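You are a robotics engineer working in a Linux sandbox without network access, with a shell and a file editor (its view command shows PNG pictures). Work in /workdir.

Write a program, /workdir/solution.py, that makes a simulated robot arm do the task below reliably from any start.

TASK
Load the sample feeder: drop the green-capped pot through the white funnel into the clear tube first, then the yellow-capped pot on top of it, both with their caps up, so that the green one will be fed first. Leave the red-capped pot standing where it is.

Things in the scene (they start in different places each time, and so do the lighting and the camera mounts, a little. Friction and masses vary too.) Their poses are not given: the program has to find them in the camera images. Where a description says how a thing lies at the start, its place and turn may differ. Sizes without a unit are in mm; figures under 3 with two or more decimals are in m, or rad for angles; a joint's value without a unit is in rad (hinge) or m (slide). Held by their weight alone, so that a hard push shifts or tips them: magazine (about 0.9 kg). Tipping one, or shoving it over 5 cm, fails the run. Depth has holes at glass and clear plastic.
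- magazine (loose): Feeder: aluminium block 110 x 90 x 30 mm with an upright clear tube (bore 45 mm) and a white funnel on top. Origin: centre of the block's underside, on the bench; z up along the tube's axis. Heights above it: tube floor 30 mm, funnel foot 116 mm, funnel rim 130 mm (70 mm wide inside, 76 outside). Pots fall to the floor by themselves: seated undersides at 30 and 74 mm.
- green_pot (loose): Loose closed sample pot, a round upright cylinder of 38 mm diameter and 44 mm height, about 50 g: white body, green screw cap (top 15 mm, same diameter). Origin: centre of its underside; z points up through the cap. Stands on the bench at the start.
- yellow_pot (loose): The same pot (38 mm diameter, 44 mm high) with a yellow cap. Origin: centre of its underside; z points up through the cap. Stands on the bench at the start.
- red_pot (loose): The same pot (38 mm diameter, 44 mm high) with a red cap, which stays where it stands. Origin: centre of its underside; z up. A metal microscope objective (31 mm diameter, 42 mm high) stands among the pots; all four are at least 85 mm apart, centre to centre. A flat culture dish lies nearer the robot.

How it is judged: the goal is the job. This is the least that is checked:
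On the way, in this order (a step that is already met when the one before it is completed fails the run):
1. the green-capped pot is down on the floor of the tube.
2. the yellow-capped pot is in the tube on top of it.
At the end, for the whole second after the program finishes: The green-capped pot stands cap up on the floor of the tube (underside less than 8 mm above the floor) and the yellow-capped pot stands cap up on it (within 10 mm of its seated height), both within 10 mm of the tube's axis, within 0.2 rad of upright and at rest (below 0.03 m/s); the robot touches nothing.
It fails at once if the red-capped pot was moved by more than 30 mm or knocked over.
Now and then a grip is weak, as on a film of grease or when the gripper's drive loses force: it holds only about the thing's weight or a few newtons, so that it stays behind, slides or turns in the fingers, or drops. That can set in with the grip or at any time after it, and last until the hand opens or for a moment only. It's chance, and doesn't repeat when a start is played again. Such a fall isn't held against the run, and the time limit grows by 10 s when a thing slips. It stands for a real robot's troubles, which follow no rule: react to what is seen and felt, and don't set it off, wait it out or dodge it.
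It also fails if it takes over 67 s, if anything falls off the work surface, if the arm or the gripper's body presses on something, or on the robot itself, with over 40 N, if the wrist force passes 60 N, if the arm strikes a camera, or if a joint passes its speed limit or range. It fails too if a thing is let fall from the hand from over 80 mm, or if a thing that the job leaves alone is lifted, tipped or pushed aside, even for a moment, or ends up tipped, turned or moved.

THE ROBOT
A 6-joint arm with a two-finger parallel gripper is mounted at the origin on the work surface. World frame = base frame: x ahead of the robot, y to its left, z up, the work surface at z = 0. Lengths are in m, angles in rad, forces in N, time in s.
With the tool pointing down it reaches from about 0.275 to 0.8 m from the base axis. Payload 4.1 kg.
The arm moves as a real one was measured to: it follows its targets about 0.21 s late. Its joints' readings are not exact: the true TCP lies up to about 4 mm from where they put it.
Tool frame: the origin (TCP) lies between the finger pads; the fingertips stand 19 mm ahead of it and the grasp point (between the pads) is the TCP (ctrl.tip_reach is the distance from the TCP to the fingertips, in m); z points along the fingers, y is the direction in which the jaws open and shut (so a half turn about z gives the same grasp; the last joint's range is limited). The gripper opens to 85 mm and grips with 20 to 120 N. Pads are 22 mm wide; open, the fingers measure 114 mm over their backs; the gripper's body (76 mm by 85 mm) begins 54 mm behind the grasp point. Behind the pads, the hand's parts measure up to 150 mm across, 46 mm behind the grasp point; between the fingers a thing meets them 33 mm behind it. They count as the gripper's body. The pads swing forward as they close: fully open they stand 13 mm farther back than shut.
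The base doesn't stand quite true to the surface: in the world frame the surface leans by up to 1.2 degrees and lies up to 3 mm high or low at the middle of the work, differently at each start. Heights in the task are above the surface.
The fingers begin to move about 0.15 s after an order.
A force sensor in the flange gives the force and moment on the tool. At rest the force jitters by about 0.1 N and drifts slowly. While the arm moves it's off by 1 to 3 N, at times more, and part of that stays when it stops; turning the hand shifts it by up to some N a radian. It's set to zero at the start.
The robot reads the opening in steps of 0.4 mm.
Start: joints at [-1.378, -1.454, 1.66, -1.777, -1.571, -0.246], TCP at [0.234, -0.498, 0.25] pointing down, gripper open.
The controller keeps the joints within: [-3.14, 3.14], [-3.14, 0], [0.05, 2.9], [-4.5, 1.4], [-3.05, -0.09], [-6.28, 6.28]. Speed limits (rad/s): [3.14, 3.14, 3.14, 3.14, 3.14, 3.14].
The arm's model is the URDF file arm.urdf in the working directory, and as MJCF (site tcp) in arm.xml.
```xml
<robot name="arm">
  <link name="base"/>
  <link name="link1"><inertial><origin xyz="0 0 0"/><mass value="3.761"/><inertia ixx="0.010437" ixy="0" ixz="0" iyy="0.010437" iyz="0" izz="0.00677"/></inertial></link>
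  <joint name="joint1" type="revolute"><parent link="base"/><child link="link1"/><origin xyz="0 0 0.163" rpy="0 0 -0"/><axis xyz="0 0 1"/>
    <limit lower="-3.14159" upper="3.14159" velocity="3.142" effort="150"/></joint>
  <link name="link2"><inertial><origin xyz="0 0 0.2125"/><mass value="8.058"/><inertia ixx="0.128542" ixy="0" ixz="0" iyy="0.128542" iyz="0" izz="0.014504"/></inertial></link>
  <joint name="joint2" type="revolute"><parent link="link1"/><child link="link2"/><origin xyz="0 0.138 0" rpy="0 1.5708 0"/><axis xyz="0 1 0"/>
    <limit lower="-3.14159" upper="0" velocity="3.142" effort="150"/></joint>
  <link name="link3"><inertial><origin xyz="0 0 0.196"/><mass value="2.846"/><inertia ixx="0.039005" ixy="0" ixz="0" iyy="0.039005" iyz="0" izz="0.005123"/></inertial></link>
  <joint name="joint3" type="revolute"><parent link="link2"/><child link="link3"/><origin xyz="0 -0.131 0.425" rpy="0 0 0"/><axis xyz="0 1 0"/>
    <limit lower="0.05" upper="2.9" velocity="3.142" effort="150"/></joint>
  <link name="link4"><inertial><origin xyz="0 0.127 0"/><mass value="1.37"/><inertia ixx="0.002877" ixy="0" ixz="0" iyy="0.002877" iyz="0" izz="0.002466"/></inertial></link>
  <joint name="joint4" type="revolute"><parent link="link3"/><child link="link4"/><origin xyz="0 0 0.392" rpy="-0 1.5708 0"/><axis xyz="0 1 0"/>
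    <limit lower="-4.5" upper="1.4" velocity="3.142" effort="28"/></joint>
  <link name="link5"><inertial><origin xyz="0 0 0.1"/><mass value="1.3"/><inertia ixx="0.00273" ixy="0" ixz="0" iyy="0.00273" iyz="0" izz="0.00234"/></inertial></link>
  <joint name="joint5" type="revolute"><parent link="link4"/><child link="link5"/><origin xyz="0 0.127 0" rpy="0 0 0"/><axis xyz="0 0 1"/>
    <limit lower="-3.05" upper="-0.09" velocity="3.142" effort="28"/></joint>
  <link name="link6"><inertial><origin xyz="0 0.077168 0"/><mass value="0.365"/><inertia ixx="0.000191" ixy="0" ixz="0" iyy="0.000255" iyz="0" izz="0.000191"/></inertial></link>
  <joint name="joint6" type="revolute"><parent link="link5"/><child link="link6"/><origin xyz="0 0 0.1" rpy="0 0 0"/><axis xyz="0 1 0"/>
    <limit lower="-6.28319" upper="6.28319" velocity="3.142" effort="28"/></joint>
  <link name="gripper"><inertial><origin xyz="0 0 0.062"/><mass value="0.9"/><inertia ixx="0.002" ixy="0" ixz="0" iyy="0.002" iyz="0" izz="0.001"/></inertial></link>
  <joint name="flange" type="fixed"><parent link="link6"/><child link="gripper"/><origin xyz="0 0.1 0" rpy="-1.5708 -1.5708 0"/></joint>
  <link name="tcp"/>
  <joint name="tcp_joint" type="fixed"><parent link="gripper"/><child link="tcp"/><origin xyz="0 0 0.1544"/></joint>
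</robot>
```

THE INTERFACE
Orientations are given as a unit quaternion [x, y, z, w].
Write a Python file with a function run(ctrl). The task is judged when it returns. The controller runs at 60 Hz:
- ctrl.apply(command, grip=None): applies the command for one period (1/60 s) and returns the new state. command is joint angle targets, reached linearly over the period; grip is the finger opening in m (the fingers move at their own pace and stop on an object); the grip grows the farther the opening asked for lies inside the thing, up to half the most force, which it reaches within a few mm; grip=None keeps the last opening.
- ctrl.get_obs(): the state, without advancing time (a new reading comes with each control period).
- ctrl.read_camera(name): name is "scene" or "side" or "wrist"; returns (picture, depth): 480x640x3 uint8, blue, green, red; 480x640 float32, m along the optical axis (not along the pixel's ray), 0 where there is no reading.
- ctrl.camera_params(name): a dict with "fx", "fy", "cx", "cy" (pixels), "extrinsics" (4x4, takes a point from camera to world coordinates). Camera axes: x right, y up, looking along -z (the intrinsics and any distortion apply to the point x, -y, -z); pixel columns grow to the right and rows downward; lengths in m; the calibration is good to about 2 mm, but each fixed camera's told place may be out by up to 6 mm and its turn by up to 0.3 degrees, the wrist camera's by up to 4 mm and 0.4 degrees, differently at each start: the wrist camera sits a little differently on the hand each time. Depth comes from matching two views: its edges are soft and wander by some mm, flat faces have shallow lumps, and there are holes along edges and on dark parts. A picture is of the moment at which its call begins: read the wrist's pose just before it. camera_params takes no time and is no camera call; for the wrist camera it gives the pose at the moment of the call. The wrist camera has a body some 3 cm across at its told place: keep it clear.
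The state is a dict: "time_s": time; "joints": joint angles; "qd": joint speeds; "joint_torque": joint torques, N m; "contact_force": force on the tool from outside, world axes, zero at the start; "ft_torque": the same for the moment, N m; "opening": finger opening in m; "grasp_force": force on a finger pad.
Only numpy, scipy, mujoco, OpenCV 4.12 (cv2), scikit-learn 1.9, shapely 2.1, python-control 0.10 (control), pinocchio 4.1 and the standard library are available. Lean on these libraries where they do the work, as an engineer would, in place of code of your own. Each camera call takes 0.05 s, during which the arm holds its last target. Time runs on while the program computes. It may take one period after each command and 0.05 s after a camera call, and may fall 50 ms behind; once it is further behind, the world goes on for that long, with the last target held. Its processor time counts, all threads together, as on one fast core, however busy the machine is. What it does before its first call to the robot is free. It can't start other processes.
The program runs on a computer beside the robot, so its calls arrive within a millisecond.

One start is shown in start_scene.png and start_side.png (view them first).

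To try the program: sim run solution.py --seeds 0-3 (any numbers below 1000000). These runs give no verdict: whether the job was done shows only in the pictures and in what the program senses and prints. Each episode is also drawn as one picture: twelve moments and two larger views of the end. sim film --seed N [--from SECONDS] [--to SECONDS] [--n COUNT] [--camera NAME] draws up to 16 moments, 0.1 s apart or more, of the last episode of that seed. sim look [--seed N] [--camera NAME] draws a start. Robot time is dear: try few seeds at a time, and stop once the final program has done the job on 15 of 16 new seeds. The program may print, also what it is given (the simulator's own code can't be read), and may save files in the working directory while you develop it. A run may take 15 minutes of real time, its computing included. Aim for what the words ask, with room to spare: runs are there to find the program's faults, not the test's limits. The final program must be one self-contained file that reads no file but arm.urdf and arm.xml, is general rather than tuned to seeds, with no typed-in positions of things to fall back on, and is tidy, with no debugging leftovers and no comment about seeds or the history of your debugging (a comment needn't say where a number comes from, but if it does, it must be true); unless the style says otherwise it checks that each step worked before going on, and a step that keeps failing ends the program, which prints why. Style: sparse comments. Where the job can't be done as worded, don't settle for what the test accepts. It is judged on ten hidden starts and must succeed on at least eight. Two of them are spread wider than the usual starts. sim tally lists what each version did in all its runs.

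View /workdir/start_scene.png

View /workdir/start_side.png

```bash
cd /workdir; ls -la; cat arm.xml; sim --help; nproc
```

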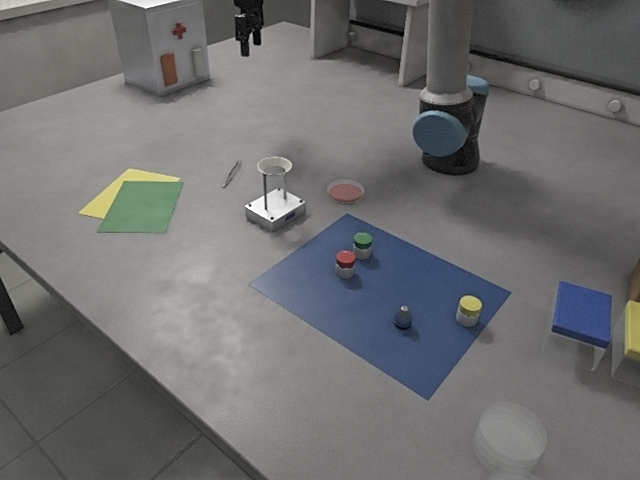

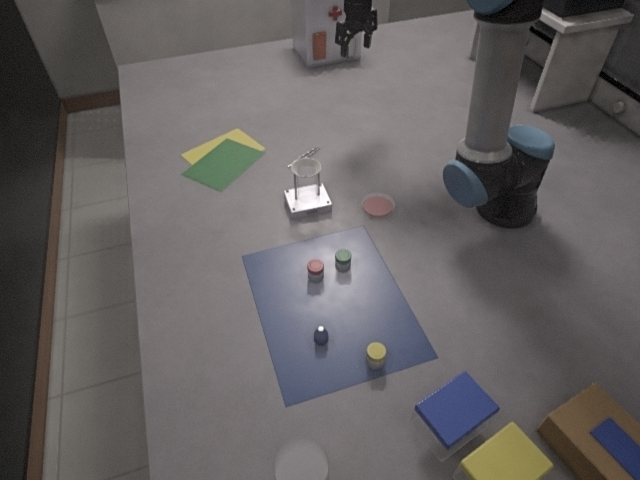

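```text
total 760
drwxr-xr-x  3 agent agent   4096 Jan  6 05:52 .
drwxr-xr-x 23 root  root    4096 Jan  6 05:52 ..
-rw-r--r--  1 agent agent   2853 Jan  1  1970 arm.urdf
-rw-r--r--  1 agent agent   1908 Jan  1  1970 arm.xml
drwxr-xr-x  2 agent agent   4096 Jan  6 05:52 pics
-rw-r--r--  1 agent agent 388714 Jan  1  1970 start_scene.png
-rw-r--r--  1 agent agent 366976 Jan  1  1970 start_side.png
<mujoco model="arm">
  <compiler angle="radian" eulerseq="XYZ"/>
  <worldbody>
    <body name="link1" pos="0 0 0.163" euler="0 0 -0">
      <joint name="joint1" axis="0 0 1" range="-3.14159 3.14159" armature="2.92"/>
      <inertial pos="0 0 0" mass="3.761" fullinertia="0.010437 0.010437 0.00677 0 0 0"/>
      <body name="link2" pos="0 0.138 0" euler="0 1.5708 0">
        <joint name="joint2" axis="0 1 0" range="-3.14159 0" armature="2.92"/>
        <inertial pos="0 0 0.2125" mass="8.058" fullinertia="0.128542 0.128542 0.014504 0 0 0"/>
        <body name="link3" pos="0 -0.131 0.425" euler="0 0 0">
          <joint name="joint3" axis="0 1 0" range="0.05 2.9" armature="2.59"/>
          <inertial pos="0 0 0.196" mass="2.846" fullinertia="0.039005 0.039005 0.005123 0 0 0"/>
          <body name="link4" pos="0 0 0.392" euler="-0 1.5708 0">
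            <joint name="joint4" axis="0 1 0" range="-4.5 1.4" armature="0.302"/>
            <inertial pos="0 0.127 0" mass="1.37" fullinertia="0.002877 0.002877 0.002466 0 0 0"/>
            <body name="link5" pos="0 0.127 0" euler="0 0 0">
              <joint name="joint5" axis="0 0 1" range="-3.05 -0.09" armature="0.297"/>
              <inertial pos="0 0 0.1" mass="1.3" fullinertia="0.00273 0.00273 0.00234 0 0 0"/>
              <body name="link6" pos="0 0 0.1" euler="0 0 0">
                <joint name="joint6" axis="0 1 0" range="-6.28319 6.28319" armature="0.292"/>
                <inertial pos="0 0.077168 0" mass="0.365" fullinertia="0.000191 0.000255 0.000191 0 0 0"/>
                <body name="gripper" pos="0 0.1 0" euler="-1.5708 -1.5708 0">
                  <inertial pos="0 0 0.062" mass="0.9" diaginertia="0.002 0.002 0.001"/>
                  <site name="tcp" pos="0 0 0.1544"/>
                </body>
              </body>
            </body>
          </body>
        </body>
      </body>
    </body>
  </worldbody>
</mujoco>usage: sim [-h] {run,look,film,tally} ...

positional arguments:
  {run,look,film,tally}

options:
  -h, --help            show this help message and exit
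4
```

```bash
cd /workdir; sim run --help; sim look --help; sim film --help; sim tally --help; for s in 1 2 3 4 5 6; do sim look --seed $s; done; sim look --seed 1 --camera wrist; ls pics; python -c "import matplotlib; print(1)"
```

```text
usage: sim run [-h] [--seeds SEEDS] [--film] program

positional arguments:
  program

options:
  -h, --help     show this help message and exit
  --seeds SEEDS
  --film
usage: sim look [-h] [--seed SEED] [--camera CAMERA]

options:
  -h, --help       show this help message and exit
  --seed SEED
  --camera CAMERA
usage: sim film [-h] [--seed SEED] [--from START] [--to STOP] [--n N]
                [--camera CAMERA]

options:
  -h, --help       show this help message and exit
  --seed SEED
  --from START
  --to STOP
  --n N
  --camera CAMERA
usage: sim tally [-h] [program]

positional arguments:
  program

options:
  -h, --help  show this help message and exit
picture: /workdir/pics/look_1.png
picture: /workdir/pics/look_2.png
picture: /workdir/pics/look_3.png
picture: /workdir/pics/look_4.png
picture: /workdir/pics/look_5.png
picture: /workdir/pics/look_6.png
picture: /workdir/pics/look_7.png
look_1.png
look_2.png
look_3.png
look_4.png
look_5.png
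look_6.png
look_7.png
1
```

```bash
cd /workdir; python -c "
import cv2,numpy as np
I=[cv2.imread(f'pics/look_{i}.png') for i in range(1,8)]
print([i.shape for i in I])
cv2.imwrite('m.png',np.vstack([np.hstack(I[0:2]),np.hstack(I[2:4]),np.hstack(I[4:6])]))"
```

View /workdir/m.png

View /workdir/pics/look_7.png

```text
[(480, 640, 3), (480, 640, 3), (480, 640, 3), (480, 640, 3), (480, 640, 3), (480, 640, 3), (480, 640, 3)]
```

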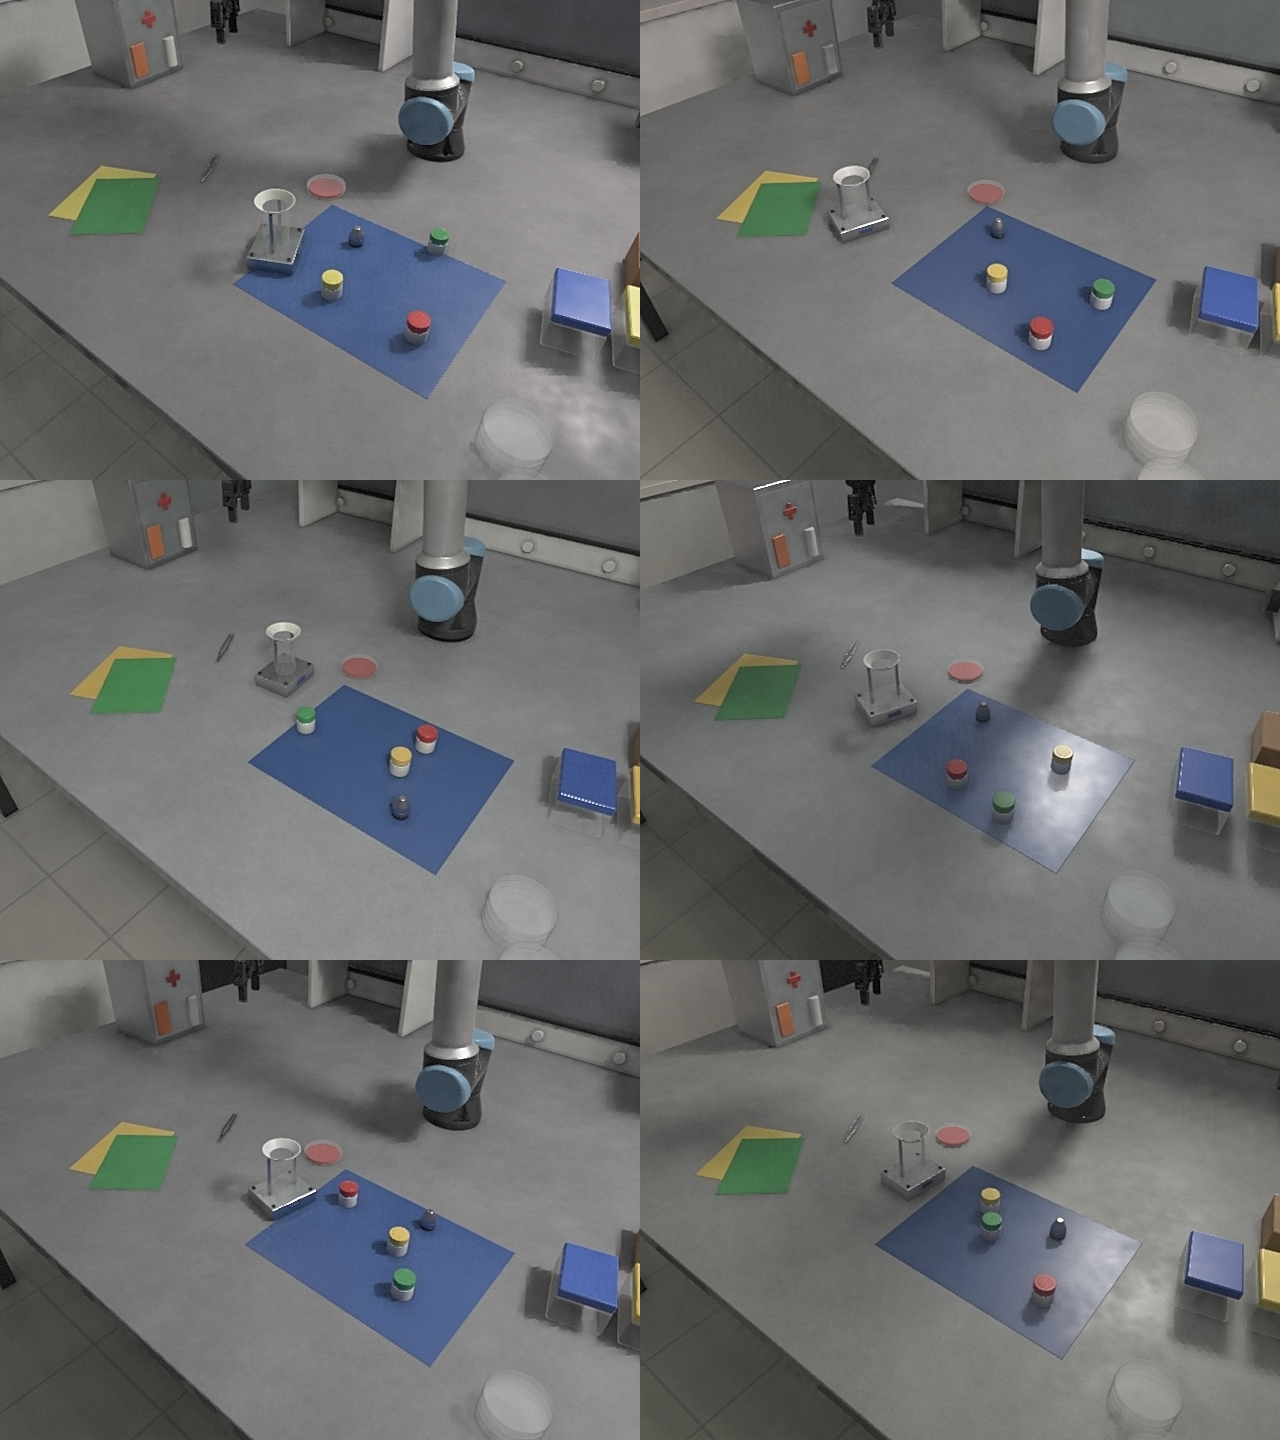

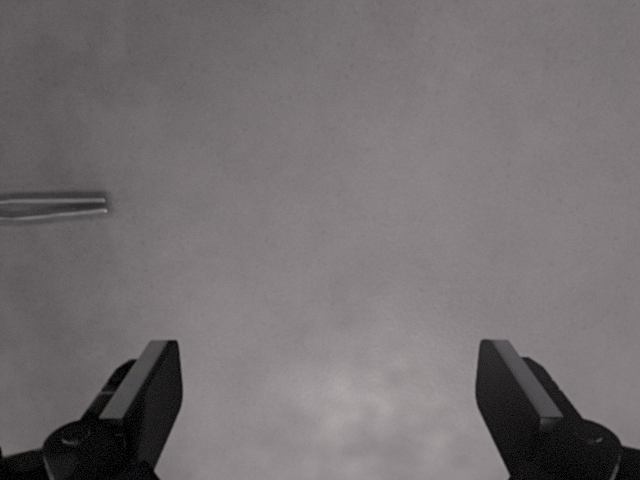

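```bash
cd /workdir; mkdir -p d; cat > probe.py <<'E'
import numpy as np, mujoco, pickle, time
from scipy.spatial.transform import Rotation as Rot
m=mujoco.MjModel.from_xml_path('arm.xml'); d=mujoco.MjData(m)
def fk(q):
    d.qpos[:]=q; mujoco.mj_kinematics(m,d); mujoco.mj_comPos(m,d)
    return d.site_xpos[0].copy(), d.site_xmat[0].reshape(3,3).copy()
def ik(p,R,q):
    q=q.copy(); J=np.zeros((6,6))
    for i in range(100):
        pp,RR=fk(q); e=np.r_[p-pp,Rot.from_matrix(R@RR.T).as_rotvec()]
        if np.abs(e).max()<1e-6:break
        mujoco.mj_jacSite(m,d,J[:3],J[3:],0); s=np.linalg.solve(J,e); q+=s*min(1,.3/np.abs(s).max())
    return q
def run(c):
    np.set_printoptions(precision=4,suppress=True)
    o=c.get_obs(); print(o,c.tip_reach,[a for a in dir(c) if a[0]!='_'])
    q=np.array(o['joints']); p,R=fk(q); print(p,R)
    out=[]
    def snap(n):
        o=c.get_obs(); cp=c.camera_params(n); im,de=c.read_camera(n); out.append((n,o,cp,im,de)); return cp
    for n in ('scene','side','wrist'): print(n,snap(n))
    T=np.eye(4);T[:3,:3]=R;T[:3,3]=p
    print(np.linalg.inv(T)@out[-1][2]['extrinsics'])
    for pt in ([.5,-.15,.27],[.5,.15,.25]):
        q1=ik(np.array(pt),Rot.from_euler('z',1.1).as_matrix()@R,q); print(q1)
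        for t in np.linspace(0,1,120): c.apply(q+(q1-q)*(3*t*t-2*t**3))
        for i in range(40): o=c.apply(q1)
        q=q1; print(fk(o['joints'])[0],o['contact_force']); snap('wrist')
    pickle.dump(out,open(f'd/p{int(time.time()*1000)%10**8}.pkl','wb'))
E
sim run probe.py --seeds 4; ls d
```

```text
seed 4: ran (7.0 s, 0.12 s of it while the program computed)
  peaks (forces smoothed over 0.04 s; joint_speed as a share of its limit): {'wrist_N': 0.7, 'joint_speed': 0.2}
  printed:
    {'time_s': 0.0, 'joints': array([-1.3781, -1.4535,  1.66  , -1.7773, -1.5708, -0.2461]), 'qd': array([ 0.0001,  0.0012, -0.0006, -0.0024, -0.0011,  0.0005]), 'joint_torque': array([  0.3871, -28.0026, -22.6936,  -2.5348,  -0.0043,  -0.0138]), 'contact_force': array([0., 0., 0.]), 'ft_torque': array([ 0.0007, -0.0013,  0.0063]), 'grasp_force': 0.0, 'opening': 0.085248} 0.019 ['IKError', 'apply', 'camera_params', 'get_obs', 'read_camera', 'tip_reach']
    [ 0.2337 -0.4979  0.2503] [[ 0.4248 -0.9053 -0.    ]
     [-0.9053 -0.4248  0.    ]
     [-0.      0.     -1.    ]]
    scene {'fx': 521.8850241548942, 'fy': 521.8850241548942, 'cx': 306.9679998711554, 'cy': 231.210307642535, 'extrinsics': array([[-0.6096, -0.4823,  0.6291,  1.1859],
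           [ 0.7927, -0.3692,  0.485 ,  0.5022],
           [-0.0016,  0.7944,  0.6074,  0.6986],
           [ 0.    ,  0.    ,  0.    ,  1.    ]])}
    side {'fx': 470.03973536795934, 'fy': 470.03973536795934, 'cx': 317.4436418624879, 'cy': 238.15312389149003, 'extrinsics': array([[-0.9548, -0.2008,  0.2189,  0.7578],
           [ 0.2966, -0.6855,  0.6649,  0.7095],
           [ 0.0165,  0.6998,  0.7141,  0.8738],
           [ 0.    ,  0.    ,  0.    ,  1.    ]])}
    wrist {'fx': 507.86150844023865, 'fy': 507.86150844023865, 'cx': 322.6147439452206, 'cy': 240.17187195910262, 'extrinsics': array([[-0.905 ,  0.4055,  0.1287,  0.2708],
           [-0.4255, -0.8624, -0.2743, -0.5663],
           [-0.0003, -0.303 ,  0.953 ,  0.3737],
           [ 0.    ,  0.    ,  0.    ,  1.    ]])}
    [[ 0.0007  0.953   0.303   0.0777]
     [ 1.     -0.0007  0.0001 -0.0045]
     [ 0.0003  0.303  -0.953  -0.1234]
     [ 0.      0.      0.      1.    ]]
    [-0.5511 -1.5292  1.6913 -1.7328 -1.5708 -0.519 ]
    [ 0.5  -0.15  0.27] [ 2.1789 -0.7355  0.2339]
    [ 0.0319 -1.5204  1.7339 -1.7843 -1.5708  0.0639]
    [0.5  0.15 0.25] [ 2.9813 -1.0237  0.0259]
seed 4 drawn, picture: /workdir/pics/film_1_4.png
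1 run
p14861982.pkl
```

```bash
cd /workdir; cat > v.py <<'E'
import pickle,sys,numpy as np,cv2
out=pickle.load(open(sys.argv[1],'rb'))
rows=[]
for n,o,cp,im,de in out:
    v,u=np.mgrid[:480,:640]
    P=np.stack([(u-cp['cx'])/cp['fx']*de,-(v-cp['cy'])/cp['fy']*de,-de],-1)@cp['extrinsics'][:3,:3].T+cp['extrinsics'][:3,3]
    h=cv2.applyColorMap(np.clip((P[...,2]+.02)/.18*255,0,255).astype('u1'),cv2.COLORMAP_TURBO); h[de==0]=0
    rows.append(np.hstack([im,h]))
cv2.imwrite('m.png',np.vstack(rows[:2]));cv2.imwrite('m2.png',np.vstack(rows[2:]))
E
python v.py d/p*.pkl
```

View /workdir/m.png

View /workdir/m2.png

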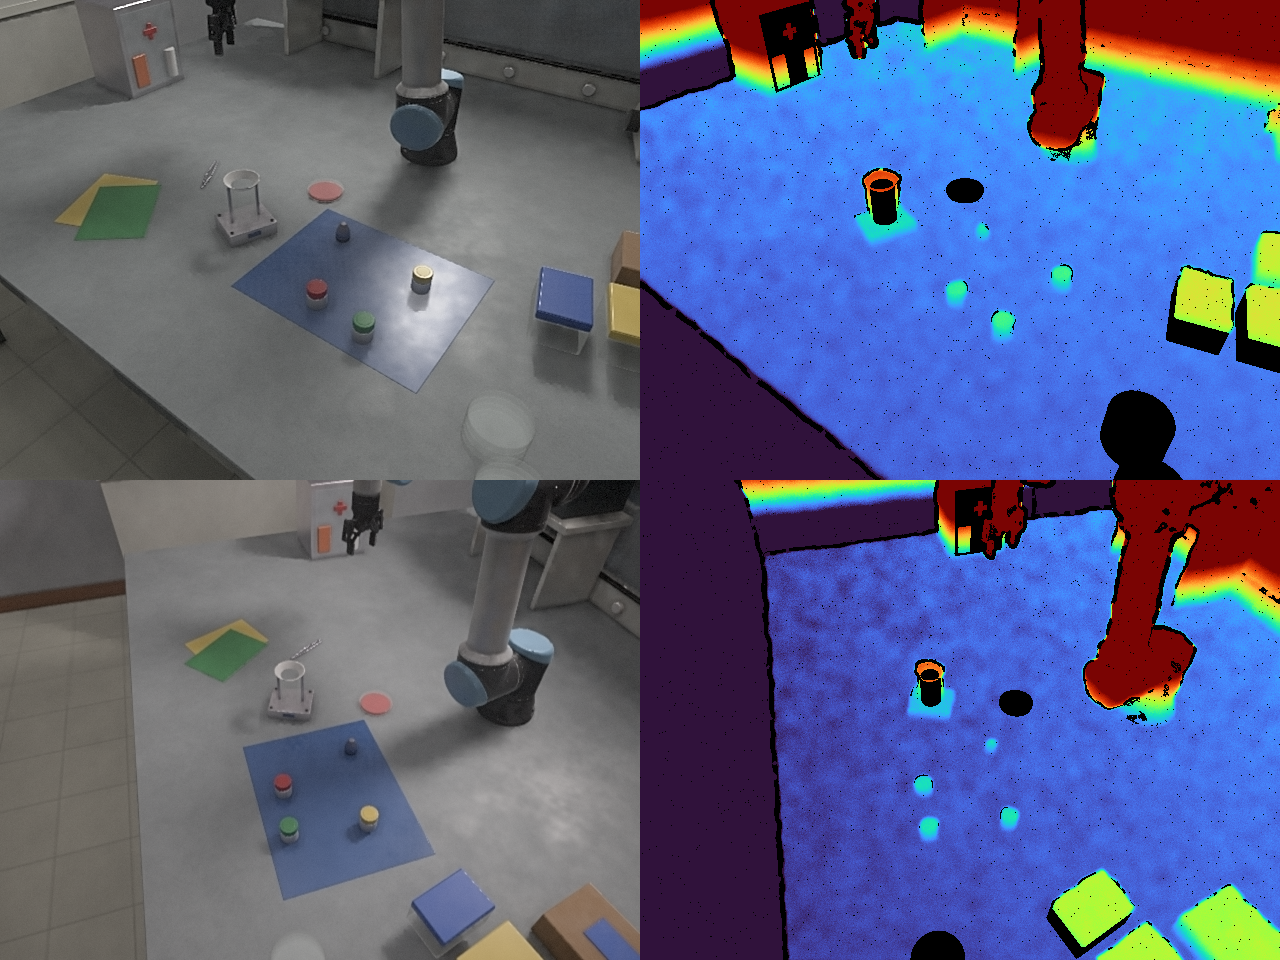

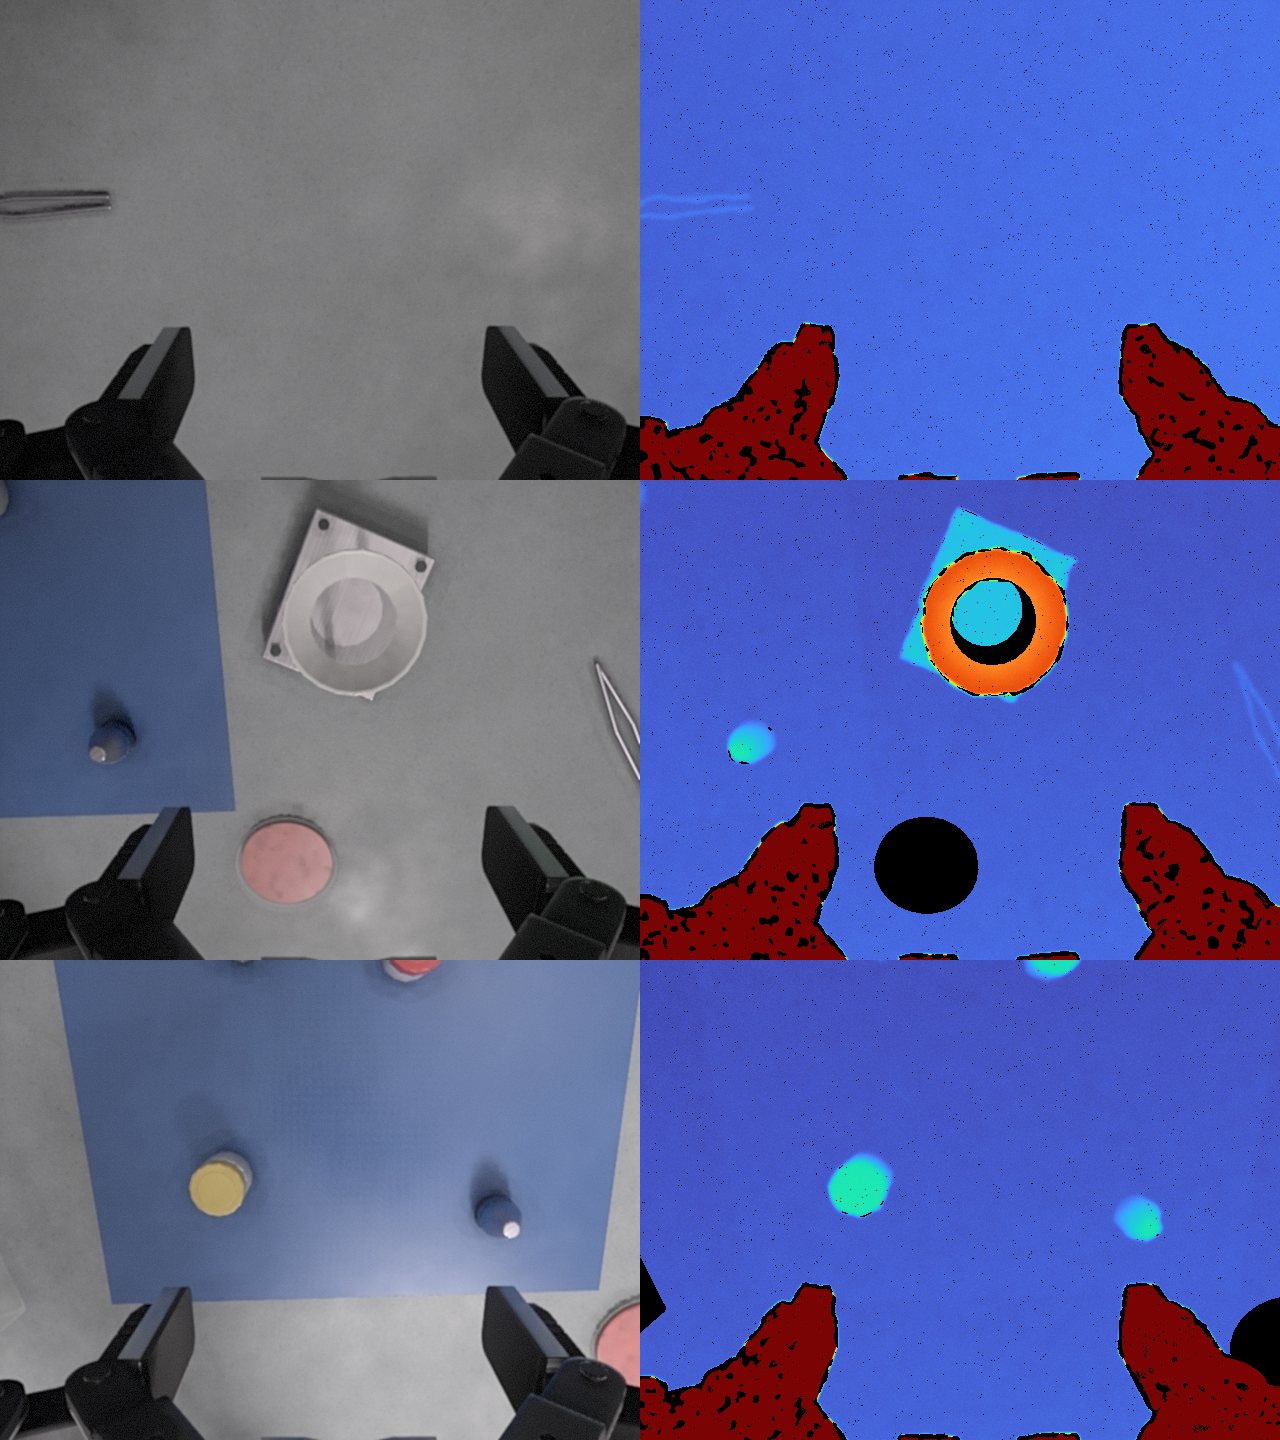

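```bash
cd /workdir; cat > a.py <<'E'
import pickle,sys,numpy as np,cv2,glob
out=pickle.load(open(glob.glob('d/p*.pkl')[0],'rb'))
def cloud(cp,de):
    v,u=np.mgrid[:480,:640]
    return np.stack([(u-cp['cx'])/cp['fx']*de,-(v-cp['cy'])/cp['fy']*de,-de],-1)@cp['extrinsics'][:3,:3].T+cp['extrinsics'][:3,3]
np.set_printoptions(precision=4,suppress=True)
for k,px in ((0,[(364,321),(317,287),(422,272),(242,172)]),(1,[(289,345),(283,302),(369,333)]),(4,[(217,228)])):
    n,o,cp,im,de=out[k]; P=cloud(cp,de); H=cv2.cvtColor(im,cv2.COLOR_BGR2HSV)
    for u,v in px: print(n,P[v,u],H[v,u])
n,o,cp,im,de=out[3];P=cloud(cp,de); s=(de>0)&(P[...,2]>.1)&(P[...,2]<.15); Q=P[s]
from scipy.optimize import least_squares
f=lambda c:np.hypot(*(Q[:,:2]-c[:2]).T)-.0225-(Q[:,2]-c[2]-.116)*12.5/14
c=least_squares(f,np.r_[Q.mean(0)[:2],0],loss='cauchy',f_scale=.0005).x;print(c)
import matplotlib.pyplot as plt
plt.figure(figsize=(9,7));plt.scatter(np.hypot(*(Q[:,:2]-c[:2]).T),Q[:,2]-c[2],s=1,c=np.arctan2(*(Q[:,:2]-c[:2]).T));plt.grid();plt.savefig('m.png')
E
python a.py
```

View /workdir/m.png

```text
scene [0.6524 0.2107 0.0505] [ 64  51 124]
scene [0.6316 0.0975 0.0473] [  0 111 117]
scene [0.4839 0.23   0.0506] [ 22  54 222]
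scene [ 0.5187 -0.1843  0.1311] [ 20   7 113]
side [0.6481 0.2086 0.0431] [ 65  81 119]
side [0.6325 0.0979 0.0389] [  0 132 135]
side [0.4819 0.228  0.0421] [ 21 111 188]
wrist [0.4831 0.2271 0.0411] [ 21 104 181]
[ 0.5448 -0.1632 -0.0031]
```

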